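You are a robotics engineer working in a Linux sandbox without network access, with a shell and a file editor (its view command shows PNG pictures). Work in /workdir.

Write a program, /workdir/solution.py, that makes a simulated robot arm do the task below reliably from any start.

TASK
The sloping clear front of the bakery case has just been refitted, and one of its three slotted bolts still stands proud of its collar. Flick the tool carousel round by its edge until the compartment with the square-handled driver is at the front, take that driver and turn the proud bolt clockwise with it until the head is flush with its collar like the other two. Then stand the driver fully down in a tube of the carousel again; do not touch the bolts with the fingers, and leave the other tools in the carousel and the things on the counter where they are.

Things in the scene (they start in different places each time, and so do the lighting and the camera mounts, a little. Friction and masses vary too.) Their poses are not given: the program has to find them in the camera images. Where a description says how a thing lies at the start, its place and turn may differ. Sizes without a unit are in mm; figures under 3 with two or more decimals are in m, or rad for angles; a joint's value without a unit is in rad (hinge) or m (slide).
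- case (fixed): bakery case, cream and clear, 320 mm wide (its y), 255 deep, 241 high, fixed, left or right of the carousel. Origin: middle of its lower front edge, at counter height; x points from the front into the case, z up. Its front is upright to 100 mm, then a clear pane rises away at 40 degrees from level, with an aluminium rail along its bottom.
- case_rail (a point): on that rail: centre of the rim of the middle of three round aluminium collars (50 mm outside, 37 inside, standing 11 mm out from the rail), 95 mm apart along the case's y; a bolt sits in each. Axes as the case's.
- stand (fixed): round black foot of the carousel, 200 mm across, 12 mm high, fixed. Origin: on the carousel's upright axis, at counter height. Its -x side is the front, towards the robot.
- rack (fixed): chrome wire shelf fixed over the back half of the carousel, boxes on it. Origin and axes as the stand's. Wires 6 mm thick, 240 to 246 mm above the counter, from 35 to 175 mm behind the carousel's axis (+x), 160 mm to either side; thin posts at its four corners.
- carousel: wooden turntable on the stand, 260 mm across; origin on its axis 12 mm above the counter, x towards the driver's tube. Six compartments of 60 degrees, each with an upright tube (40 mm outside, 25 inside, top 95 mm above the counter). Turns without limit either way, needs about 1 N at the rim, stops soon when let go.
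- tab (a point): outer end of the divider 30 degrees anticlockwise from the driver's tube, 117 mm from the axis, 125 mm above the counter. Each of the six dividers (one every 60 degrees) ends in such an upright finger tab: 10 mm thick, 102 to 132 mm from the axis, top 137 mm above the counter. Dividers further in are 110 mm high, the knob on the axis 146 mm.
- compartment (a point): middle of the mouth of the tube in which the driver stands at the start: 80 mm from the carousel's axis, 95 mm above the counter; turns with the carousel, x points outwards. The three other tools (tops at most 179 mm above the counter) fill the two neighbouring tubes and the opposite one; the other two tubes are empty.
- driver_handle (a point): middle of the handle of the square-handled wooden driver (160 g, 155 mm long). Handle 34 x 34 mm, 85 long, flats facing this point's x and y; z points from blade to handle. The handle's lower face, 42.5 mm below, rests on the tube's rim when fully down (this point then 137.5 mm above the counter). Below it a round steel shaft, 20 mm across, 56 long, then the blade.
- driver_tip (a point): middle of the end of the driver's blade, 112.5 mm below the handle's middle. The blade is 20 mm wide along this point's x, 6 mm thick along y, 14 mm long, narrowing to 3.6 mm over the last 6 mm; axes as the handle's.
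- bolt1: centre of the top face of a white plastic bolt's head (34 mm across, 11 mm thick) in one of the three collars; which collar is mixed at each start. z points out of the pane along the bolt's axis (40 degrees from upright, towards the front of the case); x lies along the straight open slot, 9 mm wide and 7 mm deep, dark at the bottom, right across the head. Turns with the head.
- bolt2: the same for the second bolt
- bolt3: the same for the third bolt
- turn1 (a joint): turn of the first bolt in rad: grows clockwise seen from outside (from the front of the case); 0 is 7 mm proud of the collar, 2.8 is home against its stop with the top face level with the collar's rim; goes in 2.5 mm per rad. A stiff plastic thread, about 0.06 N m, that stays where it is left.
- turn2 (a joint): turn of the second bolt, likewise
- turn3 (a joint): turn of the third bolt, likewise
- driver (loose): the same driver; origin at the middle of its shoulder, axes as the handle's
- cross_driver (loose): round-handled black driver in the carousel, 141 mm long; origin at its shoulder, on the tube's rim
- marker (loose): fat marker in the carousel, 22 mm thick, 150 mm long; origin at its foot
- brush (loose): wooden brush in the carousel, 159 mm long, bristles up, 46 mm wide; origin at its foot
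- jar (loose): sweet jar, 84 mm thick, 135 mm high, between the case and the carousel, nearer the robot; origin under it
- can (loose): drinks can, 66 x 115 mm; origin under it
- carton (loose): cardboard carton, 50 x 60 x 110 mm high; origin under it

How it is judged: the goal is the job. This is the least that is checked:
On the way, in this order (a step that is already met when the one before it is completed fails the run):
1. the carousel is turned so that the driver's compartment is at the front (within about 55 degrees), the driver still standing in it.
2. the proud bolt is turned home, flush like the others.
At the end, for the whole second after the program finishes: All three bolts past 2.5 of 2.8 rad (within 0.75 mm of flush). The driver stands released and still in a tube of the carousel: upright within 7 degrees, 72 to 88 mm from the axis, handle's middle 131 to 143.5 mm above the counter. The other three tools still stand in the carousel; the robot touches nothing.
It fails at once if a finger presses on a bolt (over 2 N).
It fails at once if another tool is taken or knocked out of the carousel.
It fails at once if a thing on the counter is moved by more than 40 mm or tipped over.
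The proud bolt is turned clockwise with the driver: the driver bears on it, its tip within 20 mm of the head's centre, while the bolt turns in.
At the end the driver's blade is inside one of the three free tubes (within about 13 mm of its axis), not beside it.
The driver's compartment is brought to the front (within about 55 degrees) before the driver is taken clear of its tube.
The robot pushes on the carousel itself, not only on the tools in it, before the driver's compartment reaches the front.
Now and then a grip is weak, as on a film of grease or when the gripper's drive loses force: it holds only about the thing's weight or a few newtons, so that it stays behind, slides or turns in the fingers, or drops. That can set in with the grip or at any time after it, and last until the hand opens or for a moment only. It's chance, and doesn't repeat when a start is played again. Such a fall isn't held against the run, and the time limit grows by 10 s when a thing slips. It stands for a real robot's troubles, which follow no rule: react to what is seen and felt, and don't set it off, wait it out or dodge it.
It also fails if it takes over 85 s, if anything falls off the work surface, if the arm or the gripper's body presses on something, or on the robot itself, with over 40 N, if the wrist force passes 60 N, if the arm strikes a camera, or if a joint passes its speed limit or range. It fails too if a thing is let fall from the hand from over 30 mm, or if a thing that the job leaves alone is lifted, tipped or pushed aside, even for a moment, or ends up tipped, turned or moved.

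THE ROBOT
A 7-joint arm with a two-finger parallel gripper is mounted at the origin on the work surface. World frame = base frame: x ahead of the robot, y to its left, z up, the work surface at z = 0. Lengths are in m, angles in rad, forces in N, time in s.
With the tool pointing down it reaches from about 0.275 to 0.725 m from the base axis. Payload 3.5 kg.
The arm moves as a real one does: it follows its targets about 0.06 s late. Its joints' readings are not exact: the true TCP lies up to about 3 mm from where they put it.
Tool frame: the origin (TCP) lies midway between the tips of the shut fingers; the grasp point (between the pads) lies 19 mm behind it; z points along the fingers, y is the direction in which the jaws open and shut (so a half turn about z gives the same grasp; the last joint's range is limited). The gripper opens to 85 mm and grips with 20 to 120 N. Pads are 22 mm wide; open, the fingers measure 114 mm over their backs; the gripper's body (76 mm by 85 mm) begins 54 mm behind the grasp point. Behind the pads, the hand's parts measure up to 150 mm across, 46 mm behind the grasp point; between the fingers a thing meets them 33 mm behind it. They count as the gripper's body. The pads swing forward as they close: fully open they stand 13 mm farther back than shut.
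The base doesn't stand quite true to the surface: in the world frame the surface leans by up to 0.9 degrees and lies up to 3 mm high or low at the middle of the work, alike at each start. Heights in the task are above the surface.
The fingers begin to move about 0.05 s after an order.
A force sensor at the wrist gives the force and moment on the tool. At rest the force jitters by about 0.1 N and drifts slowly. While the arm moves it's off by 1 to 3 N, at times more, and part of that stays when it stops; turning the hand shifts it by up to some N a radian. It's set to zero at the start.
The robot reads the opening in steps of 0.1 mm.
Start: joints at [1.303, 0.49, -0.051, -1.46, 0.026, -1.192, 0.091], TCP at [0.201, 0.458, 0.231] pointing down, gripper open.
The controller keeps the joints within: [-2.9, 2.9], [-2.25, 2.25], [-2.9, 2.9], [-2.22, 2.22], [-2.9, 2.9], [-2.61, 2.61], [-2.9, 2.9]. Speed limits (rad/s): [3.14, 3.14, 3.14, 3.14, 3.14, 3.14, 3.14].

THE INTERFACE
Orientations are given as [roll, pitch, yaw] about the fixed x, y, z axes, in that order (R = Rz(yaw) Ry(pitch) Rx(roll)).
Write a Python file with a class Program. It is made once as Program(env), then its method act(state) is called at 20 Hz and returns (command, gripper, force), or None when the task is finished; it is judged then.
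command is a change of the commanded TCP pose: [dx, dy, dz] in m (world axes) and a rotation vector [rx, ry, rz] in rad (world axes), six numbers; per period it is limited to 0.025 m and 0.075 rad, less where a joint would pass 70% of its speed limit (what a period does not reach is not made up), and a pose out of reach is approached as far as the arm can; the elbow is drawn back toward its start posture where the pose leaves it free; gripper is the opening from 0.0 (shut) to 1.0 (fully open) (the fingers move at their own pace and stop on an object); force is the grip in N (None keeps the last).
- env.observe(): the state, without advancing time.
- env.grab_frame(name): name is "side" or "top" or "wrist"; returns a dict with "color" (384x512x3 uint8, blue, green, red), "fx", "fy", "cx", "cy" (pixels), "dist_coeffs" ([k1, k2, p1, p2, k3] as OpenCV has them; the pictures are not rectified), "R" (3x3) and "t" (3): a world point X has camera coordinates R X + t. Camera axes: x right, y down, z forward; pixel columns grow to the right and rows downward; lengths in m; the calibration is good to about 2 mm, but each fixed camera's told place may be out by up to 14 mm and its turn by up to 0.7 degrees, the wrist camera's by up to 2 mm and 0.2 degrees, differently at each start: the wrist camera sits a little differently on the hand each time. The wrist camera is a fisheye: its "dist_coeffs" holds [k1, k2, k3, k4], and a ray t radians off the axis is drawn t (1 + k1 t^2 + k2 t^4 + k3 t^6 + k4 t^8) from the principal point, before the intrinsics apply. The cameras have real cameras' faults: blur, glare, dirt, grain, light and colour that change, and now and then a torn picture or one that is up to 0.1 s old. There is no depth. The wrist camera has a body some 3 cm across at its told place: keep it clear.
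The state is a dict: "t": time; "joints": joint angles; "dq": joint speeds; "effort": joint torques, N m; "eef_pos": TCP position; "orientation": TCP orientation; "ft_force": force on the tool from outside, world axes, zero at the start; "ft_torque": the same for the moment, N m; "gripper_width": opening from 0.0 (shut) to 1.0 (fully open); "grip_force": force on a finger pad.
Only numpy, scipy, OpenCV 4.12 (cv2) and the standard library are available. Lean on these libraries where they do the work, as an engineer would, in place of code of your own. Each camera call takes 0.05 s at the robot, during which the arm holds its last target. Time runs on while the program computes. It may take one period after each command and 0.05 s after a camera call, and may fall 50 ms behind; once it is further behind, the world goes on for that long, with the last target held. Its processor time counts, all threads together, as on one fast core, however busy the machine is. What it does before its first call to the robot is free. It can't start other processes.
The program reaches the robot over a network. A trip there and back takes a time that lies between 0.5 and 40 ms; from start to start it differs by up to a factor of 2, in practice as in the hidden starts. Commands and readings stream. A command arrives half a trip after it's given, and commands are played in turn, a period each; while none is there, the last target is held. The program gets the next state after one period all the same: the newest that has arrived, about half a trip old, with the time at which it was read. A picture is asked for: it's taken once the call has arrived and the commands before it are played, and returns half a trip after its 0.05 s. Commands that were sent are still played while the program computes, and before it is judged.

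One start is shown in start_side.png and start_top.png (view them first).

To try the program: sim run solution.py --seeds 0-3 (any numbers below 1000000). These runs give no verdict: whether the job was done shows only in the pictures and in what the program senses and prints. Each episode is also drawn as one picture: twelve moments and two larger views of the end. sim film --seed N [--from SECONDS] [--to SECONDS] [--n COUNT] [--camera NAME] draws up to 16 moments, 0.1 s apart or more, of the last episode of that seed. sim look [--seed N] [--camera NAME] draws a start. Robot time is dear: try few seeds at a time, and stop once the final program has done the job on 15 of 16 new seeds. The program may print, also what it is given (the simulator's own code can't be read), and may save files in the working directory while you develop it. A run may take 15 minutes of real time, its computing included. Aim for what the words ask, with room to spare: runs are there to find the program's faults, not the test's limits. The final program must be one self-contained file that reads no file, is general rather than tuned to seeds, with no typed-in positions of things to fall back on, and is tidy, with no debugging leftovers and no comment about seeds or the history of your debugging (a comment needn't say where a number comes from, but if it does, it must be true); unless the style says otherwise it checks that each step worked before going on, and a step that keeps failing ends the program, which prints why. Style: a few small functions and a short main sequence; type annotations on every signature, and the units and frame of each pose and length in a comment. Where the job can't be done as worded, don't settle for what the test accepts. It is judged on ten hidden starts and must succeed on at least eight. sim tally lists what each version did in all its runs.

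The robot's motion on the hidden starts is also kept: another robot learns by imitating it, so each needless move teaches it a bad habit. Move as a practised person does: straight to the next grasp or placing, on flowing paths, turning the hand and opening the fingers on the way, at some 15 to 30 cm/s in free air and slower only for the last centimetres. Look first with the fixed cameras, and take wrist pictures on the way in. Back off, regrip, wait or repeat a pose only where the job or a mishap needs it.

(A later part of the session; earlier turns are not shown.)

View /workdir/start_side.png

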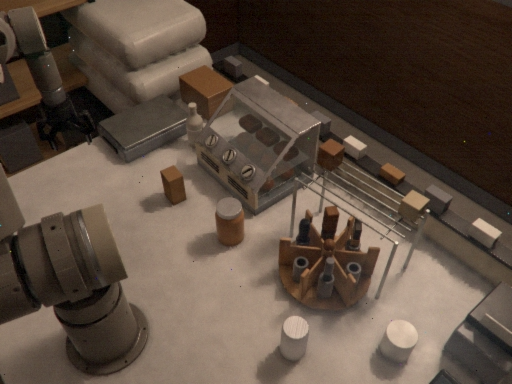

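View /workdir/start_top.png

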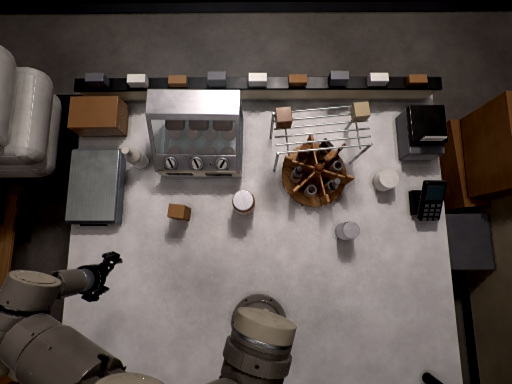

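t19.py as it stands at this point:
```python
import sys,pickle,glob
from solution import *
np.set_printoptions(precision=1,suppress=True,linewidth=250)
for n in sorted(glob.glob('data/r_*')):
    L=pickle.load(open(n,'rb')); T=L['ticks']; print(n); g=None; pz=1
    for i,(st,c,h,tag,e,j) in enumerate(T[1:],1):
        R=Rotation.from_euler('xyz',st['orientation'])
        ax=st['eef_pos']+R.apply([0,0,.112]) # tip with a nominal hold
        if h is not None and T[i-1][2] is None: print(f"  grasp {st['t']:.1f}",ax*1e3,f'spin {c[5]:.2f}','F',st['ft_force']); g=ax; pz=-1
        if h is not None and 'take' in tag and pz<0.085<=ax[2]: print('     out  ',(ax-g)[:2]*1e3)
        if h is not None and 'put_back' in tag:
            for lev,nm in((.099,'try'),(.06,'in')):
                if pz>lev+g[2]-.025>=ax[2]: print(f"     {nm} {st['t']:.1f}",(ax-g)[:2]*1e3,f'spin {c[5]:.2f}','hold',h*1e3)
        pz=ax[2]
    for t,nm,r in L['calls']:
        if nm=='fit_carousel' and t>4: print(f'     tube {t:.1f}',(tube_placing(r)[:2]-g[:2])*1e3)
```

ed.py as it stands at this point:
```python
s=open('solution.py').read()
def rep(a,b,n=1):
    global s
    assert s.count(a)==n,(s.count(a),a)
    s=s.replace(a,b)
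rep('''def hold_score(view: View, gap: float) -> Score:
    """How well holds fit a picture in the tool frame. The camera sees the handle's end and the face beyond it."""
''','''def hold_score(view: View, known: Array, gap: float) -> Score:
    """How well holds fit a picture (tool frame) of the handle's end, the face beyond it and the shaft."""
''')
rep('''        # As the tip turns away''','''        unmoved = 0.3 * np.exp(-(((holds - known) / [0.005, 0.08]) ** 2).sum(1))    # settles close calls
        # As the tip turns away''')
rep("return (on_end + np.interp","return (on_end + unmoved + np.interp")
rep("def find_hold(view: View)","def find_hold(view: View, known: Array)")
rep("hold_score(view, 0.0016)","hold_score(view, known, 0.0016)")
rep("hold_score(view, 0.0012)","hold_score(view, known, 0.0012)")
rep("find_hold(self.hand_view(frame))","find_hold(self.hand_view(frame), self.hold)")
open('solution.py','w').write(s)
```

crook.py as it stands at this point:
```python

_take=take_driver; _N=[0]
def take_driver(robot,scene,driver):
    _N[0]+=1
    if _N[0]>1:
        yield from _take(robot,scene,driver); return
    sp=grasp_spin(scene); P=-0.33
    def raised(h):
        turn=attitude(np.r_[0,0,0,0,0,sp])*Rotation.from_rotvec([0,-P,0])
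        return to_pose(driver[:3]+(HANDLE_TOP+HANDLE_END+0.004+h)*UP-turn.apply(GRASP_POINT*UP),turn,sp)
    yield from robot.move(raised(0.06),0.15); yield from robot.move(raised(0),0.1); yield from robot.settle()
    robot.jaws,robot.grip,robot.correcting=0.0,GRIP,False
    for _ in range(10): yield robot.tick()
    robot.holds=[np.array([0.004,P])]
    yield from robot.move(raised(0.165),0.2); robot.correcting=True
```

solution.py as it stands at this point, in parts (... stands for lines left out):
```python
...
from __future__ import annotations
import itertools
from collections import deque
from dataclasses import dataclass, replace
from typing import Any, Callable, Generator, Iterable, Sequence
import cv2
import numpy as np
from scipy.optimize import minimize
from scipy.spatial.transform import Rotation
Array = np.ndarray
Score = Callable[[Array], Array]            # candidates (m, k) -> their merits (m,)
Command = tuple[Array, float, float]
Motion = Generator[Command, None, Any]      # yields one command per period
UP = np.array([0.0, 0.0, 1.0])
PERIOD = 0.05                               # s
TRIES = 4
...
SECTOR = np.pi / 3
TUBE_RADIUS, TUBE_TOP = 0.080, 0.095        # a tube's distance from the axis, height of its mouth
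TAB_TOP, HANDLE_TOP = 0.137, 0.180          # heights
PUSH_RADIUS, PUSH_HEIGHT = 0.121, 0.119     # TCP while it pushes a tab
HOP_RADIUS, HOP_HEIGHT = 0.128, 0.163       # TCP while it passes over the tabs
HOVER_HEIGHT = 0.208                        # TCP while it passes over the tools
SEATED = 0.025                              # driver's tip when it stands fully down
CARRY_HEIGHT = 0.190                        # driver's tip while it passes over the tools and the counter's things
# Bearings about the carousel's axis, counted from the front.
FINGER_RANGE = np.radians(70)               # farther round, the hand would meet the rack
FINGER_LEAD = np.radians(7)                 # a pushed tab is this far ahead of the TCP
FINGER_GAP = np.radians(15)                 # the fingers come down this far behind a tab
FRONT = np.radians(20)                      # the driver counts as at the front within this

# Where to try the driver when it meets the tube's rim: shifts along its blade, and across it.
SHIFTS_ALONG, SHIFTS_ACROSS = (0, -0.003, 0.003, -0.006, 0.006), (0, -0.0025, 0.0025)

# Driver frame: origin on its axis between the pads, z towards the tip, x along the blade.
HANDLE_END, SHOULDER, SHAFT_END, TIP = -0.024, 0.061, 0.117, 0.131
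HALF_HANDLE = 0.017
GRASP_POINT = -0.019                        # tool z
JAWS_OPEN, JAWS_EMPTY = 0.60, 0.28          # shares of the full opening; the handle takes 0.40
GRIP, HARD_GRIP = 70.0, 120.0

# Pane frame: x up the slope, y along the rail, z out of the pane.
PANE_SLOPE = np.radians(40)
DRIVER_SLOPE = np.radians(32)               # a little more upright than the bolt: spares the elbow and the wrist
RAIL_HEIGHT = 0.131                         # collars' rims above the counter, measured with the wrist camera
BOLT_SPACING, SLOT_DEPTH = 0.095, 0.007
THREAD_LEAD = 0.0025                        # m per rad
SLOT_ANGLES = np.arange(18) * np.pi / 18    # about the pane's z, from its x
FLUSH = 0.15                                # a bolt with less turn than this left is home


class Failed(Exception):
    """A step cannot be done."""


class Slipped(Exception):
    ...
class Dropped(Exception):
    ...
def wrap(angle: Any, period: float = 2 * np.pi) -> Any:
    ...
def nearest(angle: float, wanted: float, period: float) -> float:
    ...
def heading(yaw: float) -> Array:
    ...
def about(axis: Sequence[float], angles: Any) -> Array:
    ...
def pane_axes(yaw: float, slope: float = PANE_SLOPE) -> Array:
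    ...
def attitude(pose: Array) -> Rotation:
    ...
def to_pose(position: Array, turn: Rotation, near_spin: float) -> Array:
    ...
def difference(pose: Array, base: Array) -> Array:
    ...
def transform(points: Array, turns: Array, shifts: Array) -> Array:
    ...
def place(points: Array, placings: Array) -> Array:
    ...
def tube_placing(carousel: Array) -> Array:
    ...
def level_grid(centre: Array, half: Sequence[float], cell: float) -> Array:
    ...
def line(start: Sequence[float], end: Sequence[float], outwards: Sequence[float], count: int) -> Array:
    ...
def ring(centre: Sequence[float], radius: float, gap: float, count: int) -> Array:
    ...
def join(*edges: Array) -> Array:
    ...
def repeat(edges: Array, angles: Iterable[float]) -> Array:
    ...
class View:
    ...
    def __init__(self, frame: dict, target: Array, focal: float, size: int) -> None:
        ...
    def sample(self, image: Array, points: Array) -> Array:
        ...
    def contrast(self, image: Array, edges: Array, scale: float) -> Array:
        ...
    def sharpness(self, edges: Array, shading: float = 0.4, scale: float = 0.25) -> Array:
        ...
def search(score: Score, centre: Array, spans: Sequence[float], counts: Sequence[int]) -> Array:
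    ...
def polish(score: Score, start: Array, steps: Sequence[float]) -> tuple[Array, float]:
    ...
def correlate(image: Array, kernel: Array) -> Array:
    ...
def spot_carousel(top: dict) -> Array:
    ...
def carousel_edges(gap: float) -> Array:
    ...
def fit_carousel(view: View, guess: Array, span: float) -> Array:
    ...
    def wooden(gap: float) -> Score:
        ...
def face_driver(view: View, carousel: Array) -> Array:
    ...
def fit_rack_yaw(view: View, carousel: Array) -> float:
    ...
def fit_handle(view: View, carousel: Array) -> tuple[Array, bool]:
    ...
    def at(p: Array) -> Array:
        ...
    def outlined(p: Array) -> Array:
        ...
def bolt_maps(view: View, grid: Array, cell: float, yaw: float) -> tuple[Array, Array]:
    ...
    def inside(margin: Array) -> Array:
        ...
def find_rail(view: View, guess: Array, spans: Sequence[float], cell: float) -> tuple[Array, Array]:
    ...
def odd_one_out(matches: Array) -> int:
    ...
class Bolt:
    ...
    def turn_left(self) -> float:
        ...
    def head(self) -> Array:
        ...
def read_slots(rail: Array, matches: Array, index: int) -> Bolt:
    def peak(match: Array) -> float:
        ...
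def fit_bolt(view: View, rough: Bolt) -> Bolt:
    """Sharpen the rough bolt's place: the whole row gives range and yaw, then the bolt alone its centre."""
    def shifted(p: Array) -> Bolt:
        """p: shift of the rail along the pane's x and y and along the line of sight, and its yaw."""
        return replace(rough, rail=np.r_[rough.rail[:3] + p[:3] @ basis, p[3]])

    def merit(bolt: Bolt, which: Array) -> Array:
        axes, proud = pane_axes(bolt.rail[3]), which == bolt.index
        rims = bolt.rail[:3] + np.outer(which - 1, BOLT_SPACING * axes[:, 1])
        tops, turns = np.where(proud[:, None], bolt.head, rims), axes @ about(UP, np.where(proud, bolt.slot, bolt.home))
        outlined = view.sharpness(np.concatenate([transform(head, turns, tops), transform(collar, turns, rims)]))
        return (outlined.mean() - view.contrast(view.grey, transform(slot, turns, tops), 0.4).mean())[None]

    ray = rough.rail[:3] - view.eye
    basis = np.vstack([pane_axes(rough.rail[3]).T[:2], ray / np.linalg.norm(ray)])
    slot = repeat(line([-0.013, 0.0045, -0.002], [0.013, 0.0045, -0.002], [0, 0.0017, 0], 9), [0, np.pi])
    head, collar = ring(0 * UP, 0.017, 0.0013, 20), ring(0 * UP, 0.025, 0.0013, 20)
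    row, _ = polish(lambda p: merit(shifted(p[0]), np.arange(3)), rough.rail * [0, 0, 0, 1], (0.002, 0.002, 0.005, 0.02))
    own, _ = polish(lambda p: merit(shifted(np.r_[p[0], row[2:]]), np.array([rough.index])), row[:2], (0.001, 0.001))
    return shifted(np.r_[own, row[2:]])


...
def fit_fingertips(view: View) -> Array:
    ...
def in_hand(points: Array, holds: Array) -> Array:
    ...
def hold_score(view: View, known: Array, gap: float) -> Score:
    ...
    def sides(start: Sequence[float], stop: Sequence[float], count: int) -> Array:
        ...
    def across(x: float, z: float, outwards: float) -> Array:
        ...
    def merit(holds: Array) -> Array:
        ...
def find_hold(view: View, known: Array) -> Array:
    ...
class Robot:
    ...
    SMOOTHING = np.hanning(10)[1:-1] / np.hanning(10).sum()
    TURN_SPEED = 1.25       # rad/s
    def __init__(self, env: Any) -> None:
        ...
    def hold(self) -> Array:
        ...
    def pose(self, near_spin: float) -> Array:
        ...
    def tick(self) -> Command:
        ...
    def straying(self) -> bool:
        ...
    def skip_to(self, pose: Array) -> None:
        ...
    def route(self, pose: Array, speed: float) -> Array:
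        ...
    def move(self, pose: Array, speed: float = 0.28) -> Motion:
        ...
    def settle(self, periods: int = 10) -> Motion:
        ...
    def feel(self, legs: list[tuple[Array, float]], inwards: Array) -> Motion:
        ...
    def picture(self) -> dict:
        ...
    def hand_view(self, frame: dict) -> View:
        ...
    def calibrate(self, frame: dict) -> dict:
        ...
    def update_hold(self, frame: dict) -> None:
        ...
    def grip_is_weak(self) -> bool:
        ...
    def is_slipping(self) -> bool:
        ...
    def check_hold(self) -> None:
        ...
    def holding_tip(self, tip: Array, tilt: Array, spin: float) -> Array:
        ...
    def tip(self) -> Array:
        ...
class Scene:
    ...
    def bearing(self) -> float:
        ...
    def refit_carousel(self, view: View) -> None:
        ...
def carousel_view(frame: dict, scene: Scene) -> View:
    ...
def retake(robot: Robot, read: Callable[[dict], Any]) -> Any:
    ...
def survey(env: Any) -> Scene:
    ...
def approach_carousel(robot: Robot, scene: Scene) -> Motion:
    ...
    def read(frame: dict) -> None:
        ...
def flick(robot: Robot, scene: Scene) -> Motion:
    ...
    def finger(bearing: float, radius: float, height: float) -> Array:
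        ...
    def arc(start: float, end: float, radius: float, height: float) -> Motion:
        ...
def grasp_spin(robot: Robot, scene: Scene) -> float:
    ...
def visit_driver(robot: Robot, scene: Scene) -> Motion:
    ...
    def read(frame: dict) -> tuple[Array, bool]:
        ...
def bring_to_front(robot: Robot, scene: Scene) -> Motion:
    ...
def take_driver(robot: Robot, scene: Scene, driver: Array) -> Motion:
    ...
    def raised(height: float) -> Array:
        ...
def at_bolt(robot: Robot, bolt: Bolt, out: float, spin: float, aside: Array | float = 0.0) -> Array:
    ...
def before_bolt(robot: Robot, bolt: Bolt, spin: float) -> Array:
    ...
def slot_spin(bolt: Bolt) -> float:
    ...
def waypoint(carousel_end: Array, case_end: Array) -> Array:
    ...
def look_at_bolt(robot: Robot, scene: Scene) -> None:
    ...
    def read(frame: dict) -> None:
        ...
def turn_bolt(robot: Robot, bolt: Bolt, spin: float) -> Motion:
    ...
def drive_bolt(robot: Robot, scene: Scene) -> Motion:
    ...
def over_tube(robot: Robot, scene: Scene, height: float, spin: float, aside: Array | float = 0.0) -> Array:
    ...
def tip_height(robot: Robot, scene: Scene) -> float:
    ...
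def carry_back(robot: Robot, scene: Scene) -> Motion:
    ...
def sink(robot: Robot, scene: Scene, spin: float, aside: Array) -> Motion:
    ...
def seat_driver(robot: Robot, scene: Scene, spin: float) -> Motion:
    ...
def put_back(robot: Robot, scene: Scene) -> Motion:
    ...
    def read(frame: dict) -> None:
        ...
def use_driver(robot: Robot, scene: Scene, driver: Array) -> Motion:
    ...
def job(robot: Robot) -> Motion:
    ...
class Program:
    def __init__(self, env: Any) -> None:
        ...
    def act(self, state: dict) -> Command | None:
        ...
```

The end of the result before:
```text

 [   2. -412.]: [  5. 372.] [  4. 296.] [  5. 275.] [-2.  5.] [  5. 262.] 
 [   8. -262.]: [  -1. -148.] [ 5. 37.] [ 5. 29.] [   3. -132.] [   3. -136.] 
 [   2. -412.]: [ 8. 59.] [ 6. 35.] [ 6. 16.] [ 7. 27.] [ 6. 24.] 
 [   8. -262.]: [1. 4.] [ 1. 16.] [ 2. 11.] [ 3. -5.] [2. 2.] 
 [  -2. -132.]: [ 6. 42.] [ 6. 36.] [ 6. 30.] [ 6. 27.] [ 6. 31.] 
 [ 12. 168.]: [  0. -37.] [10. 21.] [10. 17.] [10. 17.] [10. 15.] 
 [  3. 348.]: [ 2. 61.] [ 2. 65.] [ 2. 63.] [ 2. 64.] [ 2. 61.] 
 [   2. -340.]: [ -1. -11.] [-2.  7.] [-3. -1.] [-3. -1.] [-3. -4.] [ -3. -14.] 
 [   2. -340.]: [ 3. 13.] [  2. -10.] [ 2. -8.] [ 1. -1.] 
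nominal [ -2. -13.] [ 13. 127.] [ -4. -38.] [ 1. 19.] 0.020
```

```bash
cd /workdir && sed -i 's/(0, -0.003, 0.003, -0.006, 0.006), (0,/(0, -0.003, 0.003, -0.006, 0.006, -0.009, 0.009), (0,/' solution.py && sed -i 's/grasp_spin(scene)/grasp_spin(robot,scene)/' crook.py && cat solution.py crook.py hook.py > dev.py; mv data/r_* old/; sim run dev.py --seeds 16; python3 t19.py; awk 'length>120{print FILENAME": "FNR": "length}' solution.py; python3 -m pyflakes solution.py; sed -n '/^class Robot/,$p' solution.py
```

```text
seed 16: ran (40.37 s)
  peaks (forces smoothed over 0.04 s; joint_speed as a share of its limit): {'wrist_N': 19.58, 'joint_speed': 0.52}
  printed:
    the grip is failing: standing the driver in its tube to take it anew
    done: the bolt is home and the driver stands in its tube
    r_495_-340_126 grip jumps [] holds [[1, -350], [0, -334], [-1, -349], [-3, 3], [-2, -5], [-3, 5], [-3, 3], [-3, 9], [-2, -5]]
seed 16 drawn, picture: /workdir/pics/film_28_16.png
1 run
data/r_495_-340_126.pkl
  grasp 11.6 [ 475.2 -297.1   28.1] spin 0.47 F [1.  0.6 2. ]
     out   [ 0.4 -0.3]
     try 17.4 [-27.1  20.1] spin 1.31 hold [   1.  -340.5]
     in 18.9 [-27.1  19.4] spin 1.31 hold [   1.  -340.5]
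  grasp 22.8 [ 436.8 -321.4   16.1] spin 1.23 F [ 0.3  0.  -0.7]
     out   [-1.2  1.9]
     try 36.0 [-0.2  1.3] spin 0.18 hold [-1.8  1. ]
     in 37.2 [-0.3  1.4] spin 0.18 hold [-1.8  1. ]
     tube 9.6 [0.1 2.5]
     tube 16.6 [0.4 1.5]
     tube 21.6 [0.5 2.2]
     tube 35.3 [-0.4  1.5]
     tube 39.0 [-0.3  1.2]
solution.py: 386: 121
solution.py: 484: 126
solution.py: 665: 121
class Robot:
    """Moves along a smoothed trail of goals, takes pictures and keeps track of how the driver is held."""

    SMOOTHING = np.hanning(10)[1:-1] / np.hanning(10).sum()
    TURN_SPEED = 1.25       # rad/s

    def __init__(self, env: Any) -> None:
        self.env, self.state = env, env.observe()
        self.goal = self.pose(self.state["orientation"][2])
        self.trail = np.tile(self.goal, (len(self.SMOOTHING), 1))
        self.sent = deque([self.goal] * 5, maxlen=5)    # the latest poses commanded
        self.error = np.zeros(6)                        # of the arm against those, its lag allowed for
        self.correcting = True                          # off while the driver is in a slot or a tube
        self.jaws, self.grip = 1.0, GRIP
        self.holds: list[Array] = []                    # the holds seen since the driver was grasped or last shifted
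        self.rest_force = np.zeros(3)                   # the sensor's reading at the last standstill
        frame = env.grab_frame("wrist")
        self.mount = {"R": frame["R"] @ attitude(self.goal).as_matrix(), "t": frame["t"] + frame["R"] @ self.goal[:3]}
        self.mount_error = np.zeros(3)                  # camera frame

    @property
    def hold(self) -> Array:
        return np.mean(self.holds, axis=0)

    def pose(self, near_spin: float) -> Array:
        return to_pose(self.state["eef_pos"], Rotation.from_euler("xyz", self.state["orientation"]), near_spin)

    def tick(self) -> Command:
        if self.holds and self.state["gripper_width"] < JAWS_EMPTY:
            self.holds = []
            raise Dropped
        if np.linalg.norm(self.state["ft_force"]) > 50:
            raise Failed("the hand has run into something")
        self.trail = np.vstack([self.trail[1:], self.goal])
        command, measured = self.SMOOTHING @ self.trail, self.pose(self.goal[5])
        lagging = np.linspace(self.sent[-2], self.sent[-4], 9)
        self.error = difference(lagging[np.linalg.norm((lagging - measured) * [5, 5, 5, 1, 1, 1], axis=1).argmin()], measured)
        change = difference(command, self.sent[-1]) + 0.1 * self.correcting * self.error
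        self.sent.append(command)
        self.grip = HARD_GRIP if self.grip_is_weak() else self.grip
        return change, self.jaws, self.grip

    def straying(self) -> bool:
        return np.linalg.norm(self.error[:3]) > 0.015 or np.linalg.norm(self.error[3:]) > 0.1

    def skip_to(self, pose: Array) -> None:
        """Make `pose` the next command, without smoothing."""
        self.goal = self.trail[:] = pose

    def route(self, pose: Array, speed: float) -> Array:
        change = pose - self.goal
        duration = max(np.linalg.norm(change[:3]) / speed, np.linalg.norm(change[3:]) / self.TURN_SPEED, PERIOD)
        return np.linspace(self.goal, pose, int(np.ceil(duration / PERIOD - 1e-6)) + 1)[1:]

    def move(self, pose: Array, speed: float = 0.28) -> Motion:
        """Head for the pose (speed in m/s). Returns before the arm is there, so that moves flow into each other."""
        for self.goal in self.route(pose, speed):
            yield self.tick()
            if self.straying():
                yield self.tick()

    def settle(self, periods: int = 10) -> Motion:
        for _ in range(periods):
            yield self.tick()
        for _ in range(40):
            if not self.straying():
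                self.rest_force = self.state["ft_force"]
                return
            yield self.tick()
        raise Failed("the arm cannot reach its pose")

    def feel(self, legs: list[tuple[Array, float]], inwards: Array) -> Motion:
        """Follow (pose, speed) legs until something pushes back against `inwards`; returns whether it did."""
        for pose, speed in legs + legs[-1:] * len(self.trail):
            for self.goal in self.route(pose, speed):
                yield self.tick()
                if (self.rest_force - self.state["ft_force"]) @ inwards > 4:
                    self.skip_to(self.sent[-4])
                    return True
        return False

    def picture(self) -> dict:
        frame = self.env.grab_frame("wrist")
        return frame | {"t": frame["t"] + self.mount_error}

    def hand_view(self, frame: dict) -> View:
        """The wrist picture in the tool frame."""
        return View(frame | self.mount | {"t": self.mount["t"] + self.mount_error}, GRASP_POINT * UP, 300, 240)

    def calibrate(self, frame: dict) -> dict:
        """Correct the camera's place from a picture of the shut fingers; returns that picture, corrected."""
        correction = self.mount["R"] @ fit_fingertips(self.hand_view(frame))
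        self.mount_error = self.mount_error + correction
        return frame | {"t": frame["t"] + correction}

    def update_hold(self, frame: dict) -> None:
        """Small differences from the known hold are averaged as noise, larger ones are believed."""
        seen = find_hold(self.hand_view(frame), self.hold)
        self.holds = [seen] if (np.abs(seen - self.hold) > [0.005, 0.05]).any() else [*self.holds, seen]

    def grip_is_weak(self) -> bool:
        return bool(self.holds) and self.state["grip_force"] < 0.8 * GRIP

    def is_slipping(self) -> bool:
        return self.grip_is_weak() or (np.abs(self.hold) > [0.009, 0.12]).any()

    def check_hold(self) -> None:
        if self.is_slipping():
            raise Slipped

    def holding_tip(self, tip: Array, tilt: Array, spin: float) -> Array:
        """The pose that puts the driver's tip at `tip`, the driver itself being tilted and spun as a pose is."""
        turn = attitude(np.r_[tip, tilt, spin]) * Rotation.from_rotvec([0, -self.hold[1], 0])
        return to_pose(tip - turn.apply(in_hand(TIP * UP, self.hold[None])[0]), turn, spin)

    def tip(self) -> Array:
        """Where the goal puts the driver's tip."""
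        return self.goal[:3] + attitude(self.goal).apply(in_hand(TIP * UP, self.hold[None])[0])


@dataclass
class Scene:
    carousel: Array             # placing
    bolt: Bolt
    slots: Array                # each bolt's match at SLOT_ANGLES in the top picture
    stand_yaw: float = 0.0
    blade: float = 0.0          # yaw of the standing driver's blade in the carousel frame
    bolt_touched: bool = False
    bolt_home: bool = False

    @property
    def bearing(self) -> float:
        """Angle of the driver's tube from the front."""
        return wrap(self.carousel[3] - self.stand_yaw - np.pi)

    def refit_carousel(self, view: View) -> None:
        """The axis stays where it is, so its place is averaged with the one known."""
        self.carousel += (fit_carousel(view, self.carousel, 0.006) - self.carousel) * [0.6, 0.6, 0.35, 1]


def carousel_view(frame: dict, scene: Scene) -> View:
    return View(frame, scene.carousel[:3] + 0.1 * UP, 220, 400)


def retake(robot: Robot, read: Callable[[dict], Any]) -> Any:
    """What `read` makes of a wrist picture; a spoilt picture is taken again."""
    for _ in range(TRIES - 1):
        try:
            return read(robot.picture())
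        except Failed:
            continue
    return read(robot.picture())


# ---------------------------------------------------------------- the steps

def survey(env: Any) -> Scene:
    """Rough places of the carousel and the proud bolt, from the top camera."""
    for attempt in range(TRIES):
        try:
            top = env.grab_frame("top")
            carousel = spot_carousel(top)
            beside = np.array([carousel[0], carousel[1] - np.sign(carousel[1]) * 0.46, RAIL_HEIGHT, 0])
            rail, matches = find_rail(View(top, beside[:3], 400, 260), beside, (0.15, 0.13, 0.24), 0.003)
            return Scene(carousel, read_slots(rail, matches, odd_one_out(matches)), matches)
        except Failed:
            if attempt == TRIES - 1:
                raise


def approach_carousel(robot: Robot, scene: Scene) -> Motion:
    """Come up to the carousel's front with shut fingers and look under the rack for the driver."""
    def read(frame: dict) -> None:
        view = carousel_view(robot.calibrate(frame), scene)
        scene.carousel = face_driver(view, fit_carousel(view, scene.carousel, 0.036))
        scene.stand_yaw = fit_rack_yaw(view, scene.carousel)
        scene.blade = fit_handle(view, scene.carousel)[0][3] - scene.carousel[3]

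    robot.jaws = 0.0
    yield from robot.move(np.r_[scene.carousel[:3] + [-0.165, 0, 0.21], 0, 0, 0])
    yield from robot.settle()
    retake(robot, read)


def flick(robot: Robot, scene: Scene) -> Motion:
    """Push tabs along the front of the carousel, in one stroke or two, until the driver is at the front."""
    way = -np.sign(scene.bearing)       # below, bearings count positive in the direction of the push

    def finger(bearing: float, radius: float, height: float) -> Array:
        yaw = scene.stand_yaw + way * bearing
        return np.r_[scene.carousel[:3] - radius * heading(yaw) + height * UP, 0, 0, yaw]

    def arc(start: float, end: float, radius: float, height: float) -> Motion:
        steps = int(np.ceil(abs(end - start) / (Robot.TURN_SPEED * PERIOD)))
        for bearing in np.linspace(start, end, steps + 1):
            yield from robot.move(finger(bearing, radius, height), 0.25)

    robot.jaws, last_tab, at = 0.0, FINGER_RANGE + FINGER_LEAD, None
    while way * scene.bearing < -FRONT:
        to_go = -way * scene.bearing
        tabs = np.sort(wrap(SECTOR * (np.arange(6) + 0.5) - to_go))
        tabs = tabs[tabs > FINGER_GAP - FINGER_RANGE]
        enough = tabs[last_tab - tabs > to_go - FRONT]
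        tab = enough[-1] if len(enough) else tabs[0]
        push, start = min(to_go, last_tab - tab), tab - FINGER_GAP
        yield from arc(start if at is None else at, start, HOP_RADIUS, HOP_HEIGHT)
        yield from robot.move(finger(start, PUSH_RADIUS, PUSH_HEIGHT), 0.16)
        at = tab + push - FINGER_LEAD
        yield from arc(start, at, PUSH_RADIUS, PUSH_HEIGHT)
        yield from robot.settle(2)
        scene.carousel[3] += way * push
        at -= FINGER_GAP
    if at is not None:
        yield from robot.move(finger(at, HOP_RADIUS, HOVER_HEIGHT), 0.25)


def grasp_spin(robot: Robot, scene: Scene) -> float:
    """The spin that lays the blade along the tool's x, the camera over the carousel; a close call goes to the nearer."""
    inwards = scene.stand_yaw + scene.bearing
    return nearest(scene.carousel[3] + scene.blade, np.clip(robot.goal[5], inwards - 0.2, inwards + 0.2), np.pi)


def visit_driver(robot: Robot, scene: Scene) -> Motion:
    """Hover over the driver's tube with open fingers; returns the driver's placing if it stands there, else None."""
    def read(frame: dict) -> tuple[Array, bool]:
        view = carousel_view(frame, scene)
        scene.refit_carousel(view)
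        return fit_handle(view, scene.carousel)

    robot.jaws, robot.correcting = JAWS_OPEN, True
    yield from robot.move(np.r_[tube_placing(scene.carousel)[:3] + HOVER_HEIGHT * UP, 0, 0, grasp_spin(robot, scene)])
    yield from robot.settle()
    for _ in range(TRIES):
        placing, standing = retake(robot, read)
        if standing:
            scene.blade = placing[3] - scene.carousel[3]
            return placing
    return None


def bring_to_front(robot: Robot, scene: Scene) -> Motion:
    """Flick the carousel until the driver is seen at the front; returns the driver's placing."""
    for _ in range(TRIES):
        yield from approach_carousel(robot, scene)
        yield from flick(robot, scene)
        driver = yield from visit_driver(robot, scene)
        if driver is not None and abs(scene.bearing) < 2 * FRONT:
            return driver
    raise Failed("the driver does not come to the front")


def take_driver(robot: Robot, scene: Scene, driver: Array) -> Motion:
    """Grasp the standing driver from above and lift it clear."""
    def raised(height: float) -> Array:
        return np.r_[driver[:3] + (HANDLE_TOP + HANDLE_END + GRASP_POINT + height) * UP, 0, 0, spin]

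    spin = grasp_spin(robot, scene)
    yield from robot.move(raised(0.053), 0.15)
    yield from robot.move(raised(0), 0.15)
    yield from robot.settle(7)
    robot.jaws, robot.grip, robot.correcting = 0.0, GRIP, False
    for _ in range(12):
        yield robot.tick()
        if robot.state["grip_force"] > 0.9 * GRIP:
            break
    robot.holds = [np.zeros(2)] * 3     # the hold aimed at counts as much as three pictures
    robot.check_hold()
    yield from robot.move(raised(0.08), 0.2)
    robot.update_hold(robot.picture())
    robot.check_hold()
    yield from robot.move(raised(CARRY_HEIGHT - SEATED), 0.25)
    robot.correcting = True


def at_bolt(robot: Robot, bolt: Bolt, out: float, spin: float, aside: Array | float = 0.0) -> Array:
    """The pose with the driver's tip `out` from the head's top face along the bolt's axis, shifted by `aside`."""
    axes = pane_axes(bolt.rail[3])
    return robot.holding_tip(bolt.head + out * axes[:, 2] + aside, -DRIVER_SLOPE * axes[:2, 1], spin)


def before_bolt(robot: Robot, bolt: Bolt, spin: float) -> Array:
    """The pose from which the camera sees the bolt past the driver."""
    return at_bolt(robot, bolt, 0.055, spin, -0.012 * pane_axes(bolt.rail[3]) @ heading(spin - bolt.rail[3]))


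def slot_spin(bolt: Bolt) -> float:
    """The spin that lays the blade along the slot and centres the coming turn in the last joint's range."""
    x, y, _ = bolt.head + 0.47 * pane_axes(bolt.rail[3], DRIVER_SLOPE)[:, 2]    # the wrist
    return nearest(bolt.rail[3] + bolt.slot, 1.4 * np.arctan2(y, x) + bolt.turn_left / 2 + 0.1, np.pi)


def waypoint(carousel_end: Array, case_end: Array) -> Array:
    """A pose between the two that keeps the hand high and upright for long, and so the wrist away from the base."""
    return carousel_end + (case_end - carousel_end) * [0.65, 0.65, 0, 0.4, 0.4, 0.65]


def look_at_bolt(robot: Robot, scene: Scene) -> None:
    """Update the bolt and the hold from a wrist picture."""
    def read(frame: dict) -> None:
        view = View(frame, scene.bolt.rail[:3], 240, 300)
        rail, matches = find_rail(view, scene.bolt.rail, (0.04, 0.04, 0.06), 0.0025)
        index = scene.bolt.index if scene.bolt_touched else odd_one_out(matches + scene.slots)
        scene.bolt = fit_bolt(view, read_slots(rail, matches, index))
        robot.update_hold(frame)

    retake(robot, read)


def turn_bolt(robot: Robot, bolt: Bolt, spin: float) -> Motion:
    """Turn clockwise, leaning lightly on the bolt, until its stop is felt; returns the spin reached."""
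    axis = pane_axes(bolt.rail[3], DRIVER_SLOPE)[:, 2]
    if not (yield from robot.feel([(at_bolt(robot, bolt, 0.010, spin), 0.12), (at_bolt(robot, bolt, 0.001, spin), 0.03),
                                   (at_bolt(robot, bolt, -0.018, spin), 0.015)], -axis)):
        return spin
    robot.correcting = False
    entry = (robot.goal - at_bolt(robot, bolt, 0, spin))[:3] @ pane_axes(bolt.rail[3])[:, 2]
    rest_torque, turned, rate, out, aside = robot.state["ft_torque"], 0.0, 0.0, entry, np.zeros(3)
    # The extra quarter turn lets a blade that has landed across the slot drop into it.
    while turned < bolt.turn_left + np.pi / 2 + 0.5 and not robot.straying():
        if (robot.state["ft_torque"] - rest_torque) @ axis > 0.22:
            break
        rate = min(rate + 0.25, np.clip(3 * (bolt.turn_left + 0.15 - turned), 0.4, Robot.TURN_SPEED))
        turned += rate * PERIOD
        force = robot.state["ft_force"] - robot.rest_force
        sideways = force - (force @ axis) * axis
        aside = np.clip(aside + 6e-5 * (sideways - np.clip(sideways, -3, 3)), -0.004, 0.004)
        out += np.clip(5e-5 * (force @ axis - 3.5), -0.0004, 0.0005) - THREAD_LEAD * rate * PERIOD
        out = np.clip(out, -SLOT_DEPTH - THREAD_LEAD * bolt.turn_left - 0.012,
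                      entry + 0.002 - THREAD_LEAD * min(turned, bolt.turn_left))
        robot.skip_to(at_bolt(robot, bolt, out, spin - turned, aside))
        yield robot.tick()
    spin -= turned - 0.12       # ease the blade off the slot's walls
    yield from robot.move(at_bolt(robot, bolt, out + 0.001, spin, aside))
    yield from robot.move(at_bolt(robot, bolt, out + 0.02, spin, aside), 0.1)
    robot.correcting = True
    return spin


def drive_bolt(robot: Robot, scene: Scene) -> Motion:
    """Carry the driver to the proud bolt and turn that until a picture shows it home."""
    spin = slot_spin(scene.bolt)
    yield from robot.move(waypoint(robot.goal, before_bolt(robot, scene.bolt, spin)))
    robot.update_hold(robot.picture())
    robot.check_hold()
    for _ in range(TRIES + 1):
        yield from robot.move(before_bolt(robot, scene.bolt, spin), 0.22)
        yield from robot.settle()
        look_at_bolt(robot, scene)
        scene.bolt_home = scene.bolt_touched and scene.bolt.turn_left < FLUSH
        if scene.bolt_home:
            return
        robot.check_hold()
        entry_spin = slot_spin(scene.bolt)
        if abs(wrap(entry_spin - spin, np.pi)) < 0.4 and abs(entry_spin - spin) < np.pi:
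            entry_spin = nearest(entry_spin, spin, np.pi)
        scene.bolt_touched = True
        spin = yield from turn_bolt(robot, scene.bolt, entry_spin)
    raise Failed("the bolt does not go home")


def over_tube(robot: Robot, scene: Scene, height: float, spin: float, aside: Array | float = 0.0) -> Array:
    """The pose with the driver upright on its tube's axis, shifted by `aside`, the tip `height` above the counter."""
    return robot.holding_tip(tube_placing(scene.carousel)[:3] + height * UP + aside, np.zeros(2), spin)


def tip_height(robot: Robot, scene: Scene) -> float:
    return robot.tip()[2] - scene.carousel[2]


def carry_back(robot: Robot, scene: Scene) -> Motion:
    """Bring the driver from the case to above its tube; returns the spin at which to lower it."""
    inwards = scene.stand_yaw + scene.bearing
    spin = np.clip(robot.goal[5], inwards - 0.7, inwards + 0.7)
    yield from robot.move(waypoint(over_tube(robot, scene, CARRY_HEIGHT, spin), robot.goal), 0.25)
    yield from robot.move(over_tube(robot, scene, CARRY_HEIGHT, spin))
    robot.update_hold(robot.picture())
    if abs(robot.hold[1]) > 0.15:       # the hand has to lean: let it lean along the rack, not towards it
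        spin = nearest(inwards + np.pi / 2, spin, np.pi)
    if robot.is_slipping():
        yield from robot.move(over_tube(robot, scene, CARRY_HEIGHT, spin))
    return spin


def sink(robot: Robot, scene: Scene, spin: float, aside: Array) -> Motion:
    """Lower the driver until it meets something, slowly where it may; merely rubbing in the tube does not stop it."""
    for _ in range(TRIES):
        brisk = 0.03 if robot.is_slipping() else 0.12
        legs = [(TUBE_TOP + 0.008, 0.06), (TUBE_TOP - 0.020, 0.025), (SEATED + 0.012, brisk), (SEATED - 0.016, 0.025)]
        yield from robot.feel([(over_tube(robot, scene, height, spin, aside), speed) for height, speed in legs
                               if height < tip_height(robot, scene)], -UP)
        if not SEATED + 0.012 < tip_height(robot, scene) < TUBE_TOP - 0.03:
            return
        yield from robot.settle(4)


def seat_driver(robot: Robot, scene: Scene, spin: float) -> Motion:
    """Feel the driver into its tube; returns whether it is down. The blade has least room along, the shaft across."""
    for along in SHIFTS_ALONG:
        for across in SHIFTS_ACROSS:
            aside = along * heading(spin) + across * heading(spin + np.pi / 2)
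            if along or across:
                height = tip_height(robot, scene) + 0.006 if across else TUBE_TOP + 0.008
                yield from robot.move(robot.goal + np.r_[(height - tip_height(robot, scene)) * UP, 0, 0, 0], 0.08)
                yield from robot.move(over_tube(robot, scene, height, spin, aside), 0.03)
                yield from robot.settle(7)
            yield from sink(robot, scene, spin, aside)
            if tip_height(robot, scene) < SEATED + 0.02:
                return True
            if tip_height(robot, scene) > TUBE_TOP - 0.007:     # not even the blade has entered
                break
    yield from robot.move(robot.goal + np.r_[0.025 * UP, 0, 0, 0], 0.1)
    return False


def put_back(robot: Robot, scene: Scene) -> Motion:
    """Stand the driver in its tube, let go and rise."""
    def read(frame: dict) -> None:
        scene.refit_carousel(carousel_view(frame, scene))
        robot.update_hold(frame)

    robot.skip_to(robot.sent[-1])
    spin = robot.goal[5]
    if np.linalg.norm((robot.goal[:3] - tube_placing(scene.carousel)[:3])[:2]) > 0.05:
        spin = yield from carry_back(robot, scene)
    for _ in range(TRIES):
        if tip_height(robot, scene) > TUBE_TOP:
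            robot.correcting = True
            yield from robot.move(over_tube(robot, scene, TUBE_TOP + 0.025, spin), 0.2)
            yield from robot.settle()
            retake(robot, read)
        if (yield from seat_driver(robot, scene, spin)):
            break
    else:
        raise Failed("the driver does not go into its tube")
    robot.holds, robot.jaws, robot.correcting = [], JAWS_OPEN, False
    scene.blade = spin - scene.carousel[3]
    yield from robot.settle(5)
    yield from robot.move(np.r_[robot.goal[:2], scene.carousel[2] + HOVER_HEIGHT, robot.goal[3:]], 0.2)


def use_driver(robot: Robot, scene: Scene, driver: Array) -> Motion:
    """Take the driver, turn the bolt and put the driver back, early if the grip fails."""
    try:
        yield from take_driver(robot, scene, driver)
        yield from drive_bolt(robot, scene)
    except Slipped:
        print("the grip is failing: standing the driver in its tube to take it anew")
    yield from put_back(robot, scene)


def job(robot: Robot) -> Motion:
    scene = survey(robot.env)
    driver = yield from bring_to_front(robot, scene)
    for _ in range(TRIES):
        try:
            yield from use_driver(robot, scene, driver)
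        except Dropped:
            print("the driver has left the fingers")
            robot.skip_to(robot.sent[-1])
            yield from robot.move(robot.goal + np.r_[0.03 * UP, 0, 0, 0])
        driver = yield from visit_driver(robot, scene)
        if driver is None:
            raise Failed("the driver is not standing in its tube")
        if scene.bolt_home:
            print("done: the bolt is home and the driver stands in its tube")
            return
    raise Failed("the driver keeps slipping")


class Program:
    def __init__(self, env: Any) -> None:
        self.robot = Robot(env)
        self.motion = job(self.robot)

    def act(self, state: dict) -> Command | None:
        self.robot.state = state
        try:
            return next(self.motion, None)
        except Failed as reason:
            print(f"stopped: {reason}")
            return None
```

```bash
cd /workdir && cat > ed.py <<'E'
s=open('solution.py').read()
def rep(a,b,n=1):
    global s
    assert s.count(a)==n,(s.count(a),a)
    s=s.replace(a,b)
rep('''        """Small differences from the known hold are averaged as noise, larger ones are believed."""
        seen = find_hold(self.hand_view(frame), self.hold)
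        self.holds = [seen] if (np.abs(seen - self.hold) > [0.005, 0.05]).any() else [*self.holds, seen]
''','''        """Small differences from the known hold are averaged as noise; a large one needs a second picture."""
        def shifted(hold: Array) -> bool:
            return (np.abs(hold - self.hold) > [0.005, 0.05]).any()

        seen = find_hold(self.hand_view(frame), self.hold)
        if shifted(seen):
            seen = find_hold(self.hand_view(self.picture()), self.hold)
        self.holds = [seen] if shifted(seen) else [*self.holds, seen]
''')
rep('''        self.error = difference(lagging[np.linalg.norm((lagging - measured) * [5, 5, 5, 1, 1, 1], axis=1).argmin()], measured)
''','''        closest = np.linalg.norm((lagging - measured) * [5, 5, 5, 1, 1, 1], axis=1).argmin()
        self.error = difference(lagging[closest], measured)
''')
rep('''    def tick(self) -> Command:
''','''    def tick(self) -> Command:
        """The command for one period: a step along the trail, plus a share of the arm's error."""
''')
rep('''    def settle(self, periods: int = 10) -> Motion:
''','''    def settle(self, periods: int = 10) -> Motion:
        """Let the arm catch up with the goal."""
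''')
rep('''    def route(self, pose: Array, speed: float) -> Array:
''','''    def route(self, pose: Array, speed: float) -> Array:
        """The goals, one for each period, on the straight way to the pose (speed in m/s)."""
''')
rep('''    row, _ = polish(lambda p: merit(shifted(p[0]), np.arange(3)), rough.rail * [0, 0, 0, 1], (0.002, 0.002, 0.005, 0.02))
''','''    start = np.r_[0, 0, 0, rough.rail[3]]
    row, _ = polish(lambda p: merit(shifted(p[0]), np.arange(3)), start, (0.002, 0.002, 0.005, 0.02))
''')
rep("the camera over the carousel; a close call goes to the nearer.","the camera over the carousel, with no needless half turn.")
rep('''            beside = np.array([carousel[0], carousel[1] - np.sign(carousel[1]) * 0.46, RAIL_HEIGHT, 0])
''','''            side = -np.sign(carousel[1]) * (-1) ** attempt      # first the side on which the arm has more room
            beside = np.array([carousel[0], carousel[1] + side * 0.46, RAIL_HEIGHT, 0])     # middle of the search
''')
rep('''    yield from robot.move(raised(CARRY_HEIGHT - SEATED), 0.25)
''','''    yield from robot.move(raised(CARRY_HEIGHT - SEATED), 0.25)
    robot.check_hold()
''')
rep('''        entry_spin = slot_spin(scene.bolt)
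        if abs(wrap(entry_spin - spin, np.pi)) < 0.4 and abs(entry_spin - spin) < np.pi:
            entry_spin = nearest(entry_spin, spin, np.pi)
        scene.bolt_touched = True
        spin = yield from turn_bolt(robot, scene.bolt, entry_spin)
''','''        spin = slot_spin(scene.bolt) if scene.bolt_touched else nearest(slot_spin(scene.bolt), spin, np.pi)
        scene.bolt_touched = True
        spin = yield from turn_bolt(robot, scene.bolt, spin)
''')
rep('''    if not (yield from robot.feel([(at_bolt(robot, bolt, 0.010, spin), 0.12), (at_bolt(robot, bolt, 0.001, spin), 0.03),
                                   (at_bolt(robot, bolt, -0.018, spin), 0.015)], -axis)):
''','''    legs = [(0.010, 0.12), (0.001, 0.03), (-0.018, 0.015)]      # tip out from the head's face (m), speed (m/s)
    if not (yield from robot.feel([(at_bolt(robot, bolt, out, spin), speed) for out, speed in legs], -axis)):
''')
rep("@ axis > 0.22:","@ axis > STOP_TORQUE:")
rep("THREAD_LEAD = 0.0025                        # m per rad\n","THREAD_LEAD = 0.0025                        # m per rad\nSTOP_TORQUE = 0.22                          # N m, well above what the thread takes\n")
rep('''        force = robot.state["ft_force"] - robot.rest_force
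''','''        # Give way to side forces over 3 N, and follow the head in with a lean of 3.5 N (gains in m per N).
        force = robot.state["ft_force"] - robot.rest_force
''')
rep('''        brisk = 0.03 if robot.is_slipping() else 0.12
''','''        brisk = 0.03 if robot.is_slipping() else 0.12       # m/s; a leg is the tip's height and the speed down to it
''')
rep('''    def raised(height: float) -> Array:
''','''    def raised(height: float) -> Array:
        """The pose `height` above the grasp."""
''')
rep('''    def finger(bearing: float, radius: float, height: float) -> Array:
''','''    def finger(bearing: float, radius: float, height: float) -> Array:
        """The pose at a distance from the carousel's axis and a height above the counter, facing that axis."""
''')
open('solution.py','w').write(s)
E
python3 ed.py; awk 'length>120{print FILENAME": "FNR": "length}' solution.py; python3 -m pyflakes solution.py; cat > t26.py <<'E'
import pickle,glob
from solution import *
np.set_printoptions(precision=2,suppress=True,linewidth=250)
L=pickle.load(open(glob.glob('data/r_*')[0],'rb')); F=[f for f in L['frames'] if f['name']=='top'][0]
for i in range(1,41):
    class E:
        n=0
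        def grab_frame(s,n): s.n+=1; return F|{'color':cv2.imread(f'data/top_{i}.png')}
    e=E(); sc=survey(e); print(i,e.n,sc.carousel[:2],sc.bolt.rail,sc.bolt.index,f'home {sc.bolt.home:.2f} left {sc.bolt.turn_left:.2f}',sc.slots.max(1))
E
python3 t26.py
```

```text
1 1 [ 0.52 -0.23] [ 0.57  0.22  0.13 -0.06] 1 home 0.35 left 2.36 [0.86 0.84 0.78]
2 1 [0.52 0.08] [ 0.56 -0.35  0.13 -0.09] 1 home 0.37 left 2.34 [0.85 0.69 0.84]
3 1 [ 0.57 -0.24] [ 0.6   0.18  0.13 -0.09] 1 home 0.36 left 2.07 [0.81 0.68 0.79]
4 1 [0.47 0.29] [ 0.48 -0.15  0.13 -0.06] 1 home 0.35 left 2.61 [0.83 0.79 0.82]
5 1 [ 0.54 -0.18] [ 0.59  0.26  0.13 -0.09] 0 home 0.35 left 2.37 [0.78 0.85 0.87]
6 1 [0.47 0.21] [ 0.51 -0.23  0.13 -0.09] 2 home 0.37 left 2.70 [0.89 0.85 0.8 ]
7 1 [ 0.46 -0.28] [0.52 0.16 0.13 0.  ] 1 home 0.38 left 2.66 [0.87 0.86 0.81]
8 1 [0.49 0.24] [ 0.52 -0.22  0.13 -0.12] 1 home 0.41 left 2.44 [0.8  0.85 0.87]
9 1 [ 0.49 -0.27] [0.54 0.15 0.13 0.06] 0 home 0.33 left 2.56 [0.83 0.87 0.87]
10 1 [0.56 0.12] [ 0.58 -0.31  0.13  0.09] 1 home 0.38 left 2.33 [0.81 0.66 0.87]
11 1 [0.53 0.16] [ 0.55 -0.27  0.13 -0.12] 2 home 0.40 left 2.70 [0.64 0.66 0.68]
12 1 [ 0.47 -0.29] [ 0.5   0.17  0.13 -0.09] 1 home 0.36 left 2.35 [0.81 0.81 0.81]
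13 1 [ 0.57 -0.19] [ 0.62  0.24  0.13 -0.09] 1 home 0.36 left 2.18 [0.85 0.77 0.83]
14 1 [ 0.55 -0.2 ] [0.59 0.23 0.13 0.03] 2 home 0.34 left 2.29 [0.82 0.8  0.79]
15 1 [0.51 0.2 ] [ 0.53 -0.27  0.13 -0.03] 2 home 0.39 left 2.73 [0.86 0.86 0.78]
16 1 [ 0.5  -0.34] [0.53 0.11 0.13 0.06] 2 home 0.35 left 2.49 [0.87 0.85 0.83]
17 1 [0.58 0.22] [ 0.55 -0.21  0.13 -0.03] 2 home 0.33 left 2.62 [0.85 0.89 0.78]
18 1 [ 0.52 -0.29] [0.51 0.15 0.13 0.03] 1 home 0.35 left 2.71 [0.73 0.77 0.78]
19 1 [ 0.51 -0.18] [0.53 0.25 0.13 0.  ] 2 home 0.36 left 2.36 [0.86 0.81 0.84]
20 1 [ 0.53 -0.24] [0.56 0.2  0.13 0.09] 2 home 0.31 left 2.71 [0.87 0.88 0.87]
21 1 [0.49 0.16] [ 0.49 -0.26  0.13 -0.12] 2 home 0.31 left 2.22 [0.72 0.77 0.61]
22 1 [ 0.58 -0.1 ] [0.6  0.32 0.13 0.03] 2 home 0.42 left 2.22 [0.81 0.77 0.87]
23 1 [0.46 0.26] [ 0.48 -0.17  0.13 -0.09] 2 home 0.39 left 2.17 [0.87 0.89 0.8 ]
24 1 [ 0.51 -0.24] [ 0.53  0.18  0.13 -0.06] 2 home 0.28 left 2.52 [0.79 0.79 0.82]
25 1 [0.56 0.1 ] [ 0.58 -0.33  0.13  0.12] 2 home 0.35 left 2.49 [0.81 0.83 0.77]
26 1 [0.52 0.29] [ 0.55 -0.13  0.13 -0.09] 0 home 0.36 left 2.24 [0.78 0.86 0.85]
27 1 [ 0.6  -0.19] [ 0.63  0.22  0.13 -0.09] 2 home 0.38 left 1.99 [0.82 0.71 0.79]
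28 1 [0.48 0.15] [ 0.47 -0.3   0.13  0.09] 0 home 0.39 left 2.08 [0.67 0.86 0.88]
29 1 [0.49 0.28] [ 0.53 -0.18  0.13 -0.03] 2 home 0.35 left 2.30 [0.87 0.86 0.79]
30 1 [0.54 0.13] [ 0.59 -0.3   0.13 -0.09] 1 home 0.36 left 2.61 [0.87 0.83 0.83]
31 1 [ 0.52 -0.23] [0.55 0.21 0.13 0.  ] 2 home 0.30 left 2.23 [0.87 0.85 0.83]
32 1 [ 0.59 -0.18] [0.59 0.25 0.13 0.  ] 1 home 0.38 left 2.35 [0.89 0.83 0.85]
33 1 [ 0.55 -0.3 ] [ 0.58  0.15  0.13 -0.03] 2 home 0.37 left 2.27 [0.91 0.89 0.85]
34 1 [0.44 0.2 ] [ 0.49 -0.23  0.13  0.03] 0 home 0.41 left 2.64 [0.82 0.88 0.85]
35 1 [ 0.49 -0.3 ] [0.52 0.16 0.13 0.09] 2 home 0.36 left 2.13 [0.82 0.82 0.86]
36 1 [0.52 0.34] [ 0.56 -0.1   0.13  0.03] 1 home 0.34 left 2.42 [0.89 0.8  0.9 ]
37 1 [ 0.54 -0.29] [ 0.57  0.16  0.13 -0.09] 0 home 0.37 left 2.10 [0.79 0.86 0.86]
38 1 [0.53 0.15] [ 0.57 -0.3   0.13 -0.06] 0 home 0.41 left 2.17 [0.62 0.83 0.85]
39 1 [ 0.54 -0.2 ] [ 0.58  0.22  0.13 -0.12] 0 home 0.37 left 2.70 [0.82 0.81 0.82]
40 1 [ 0.53 -0.22] [ 0.56  0.21  0.13 -0.03] 2 home 0.33 left 2.31 [0.87 0.91 0.82]
```

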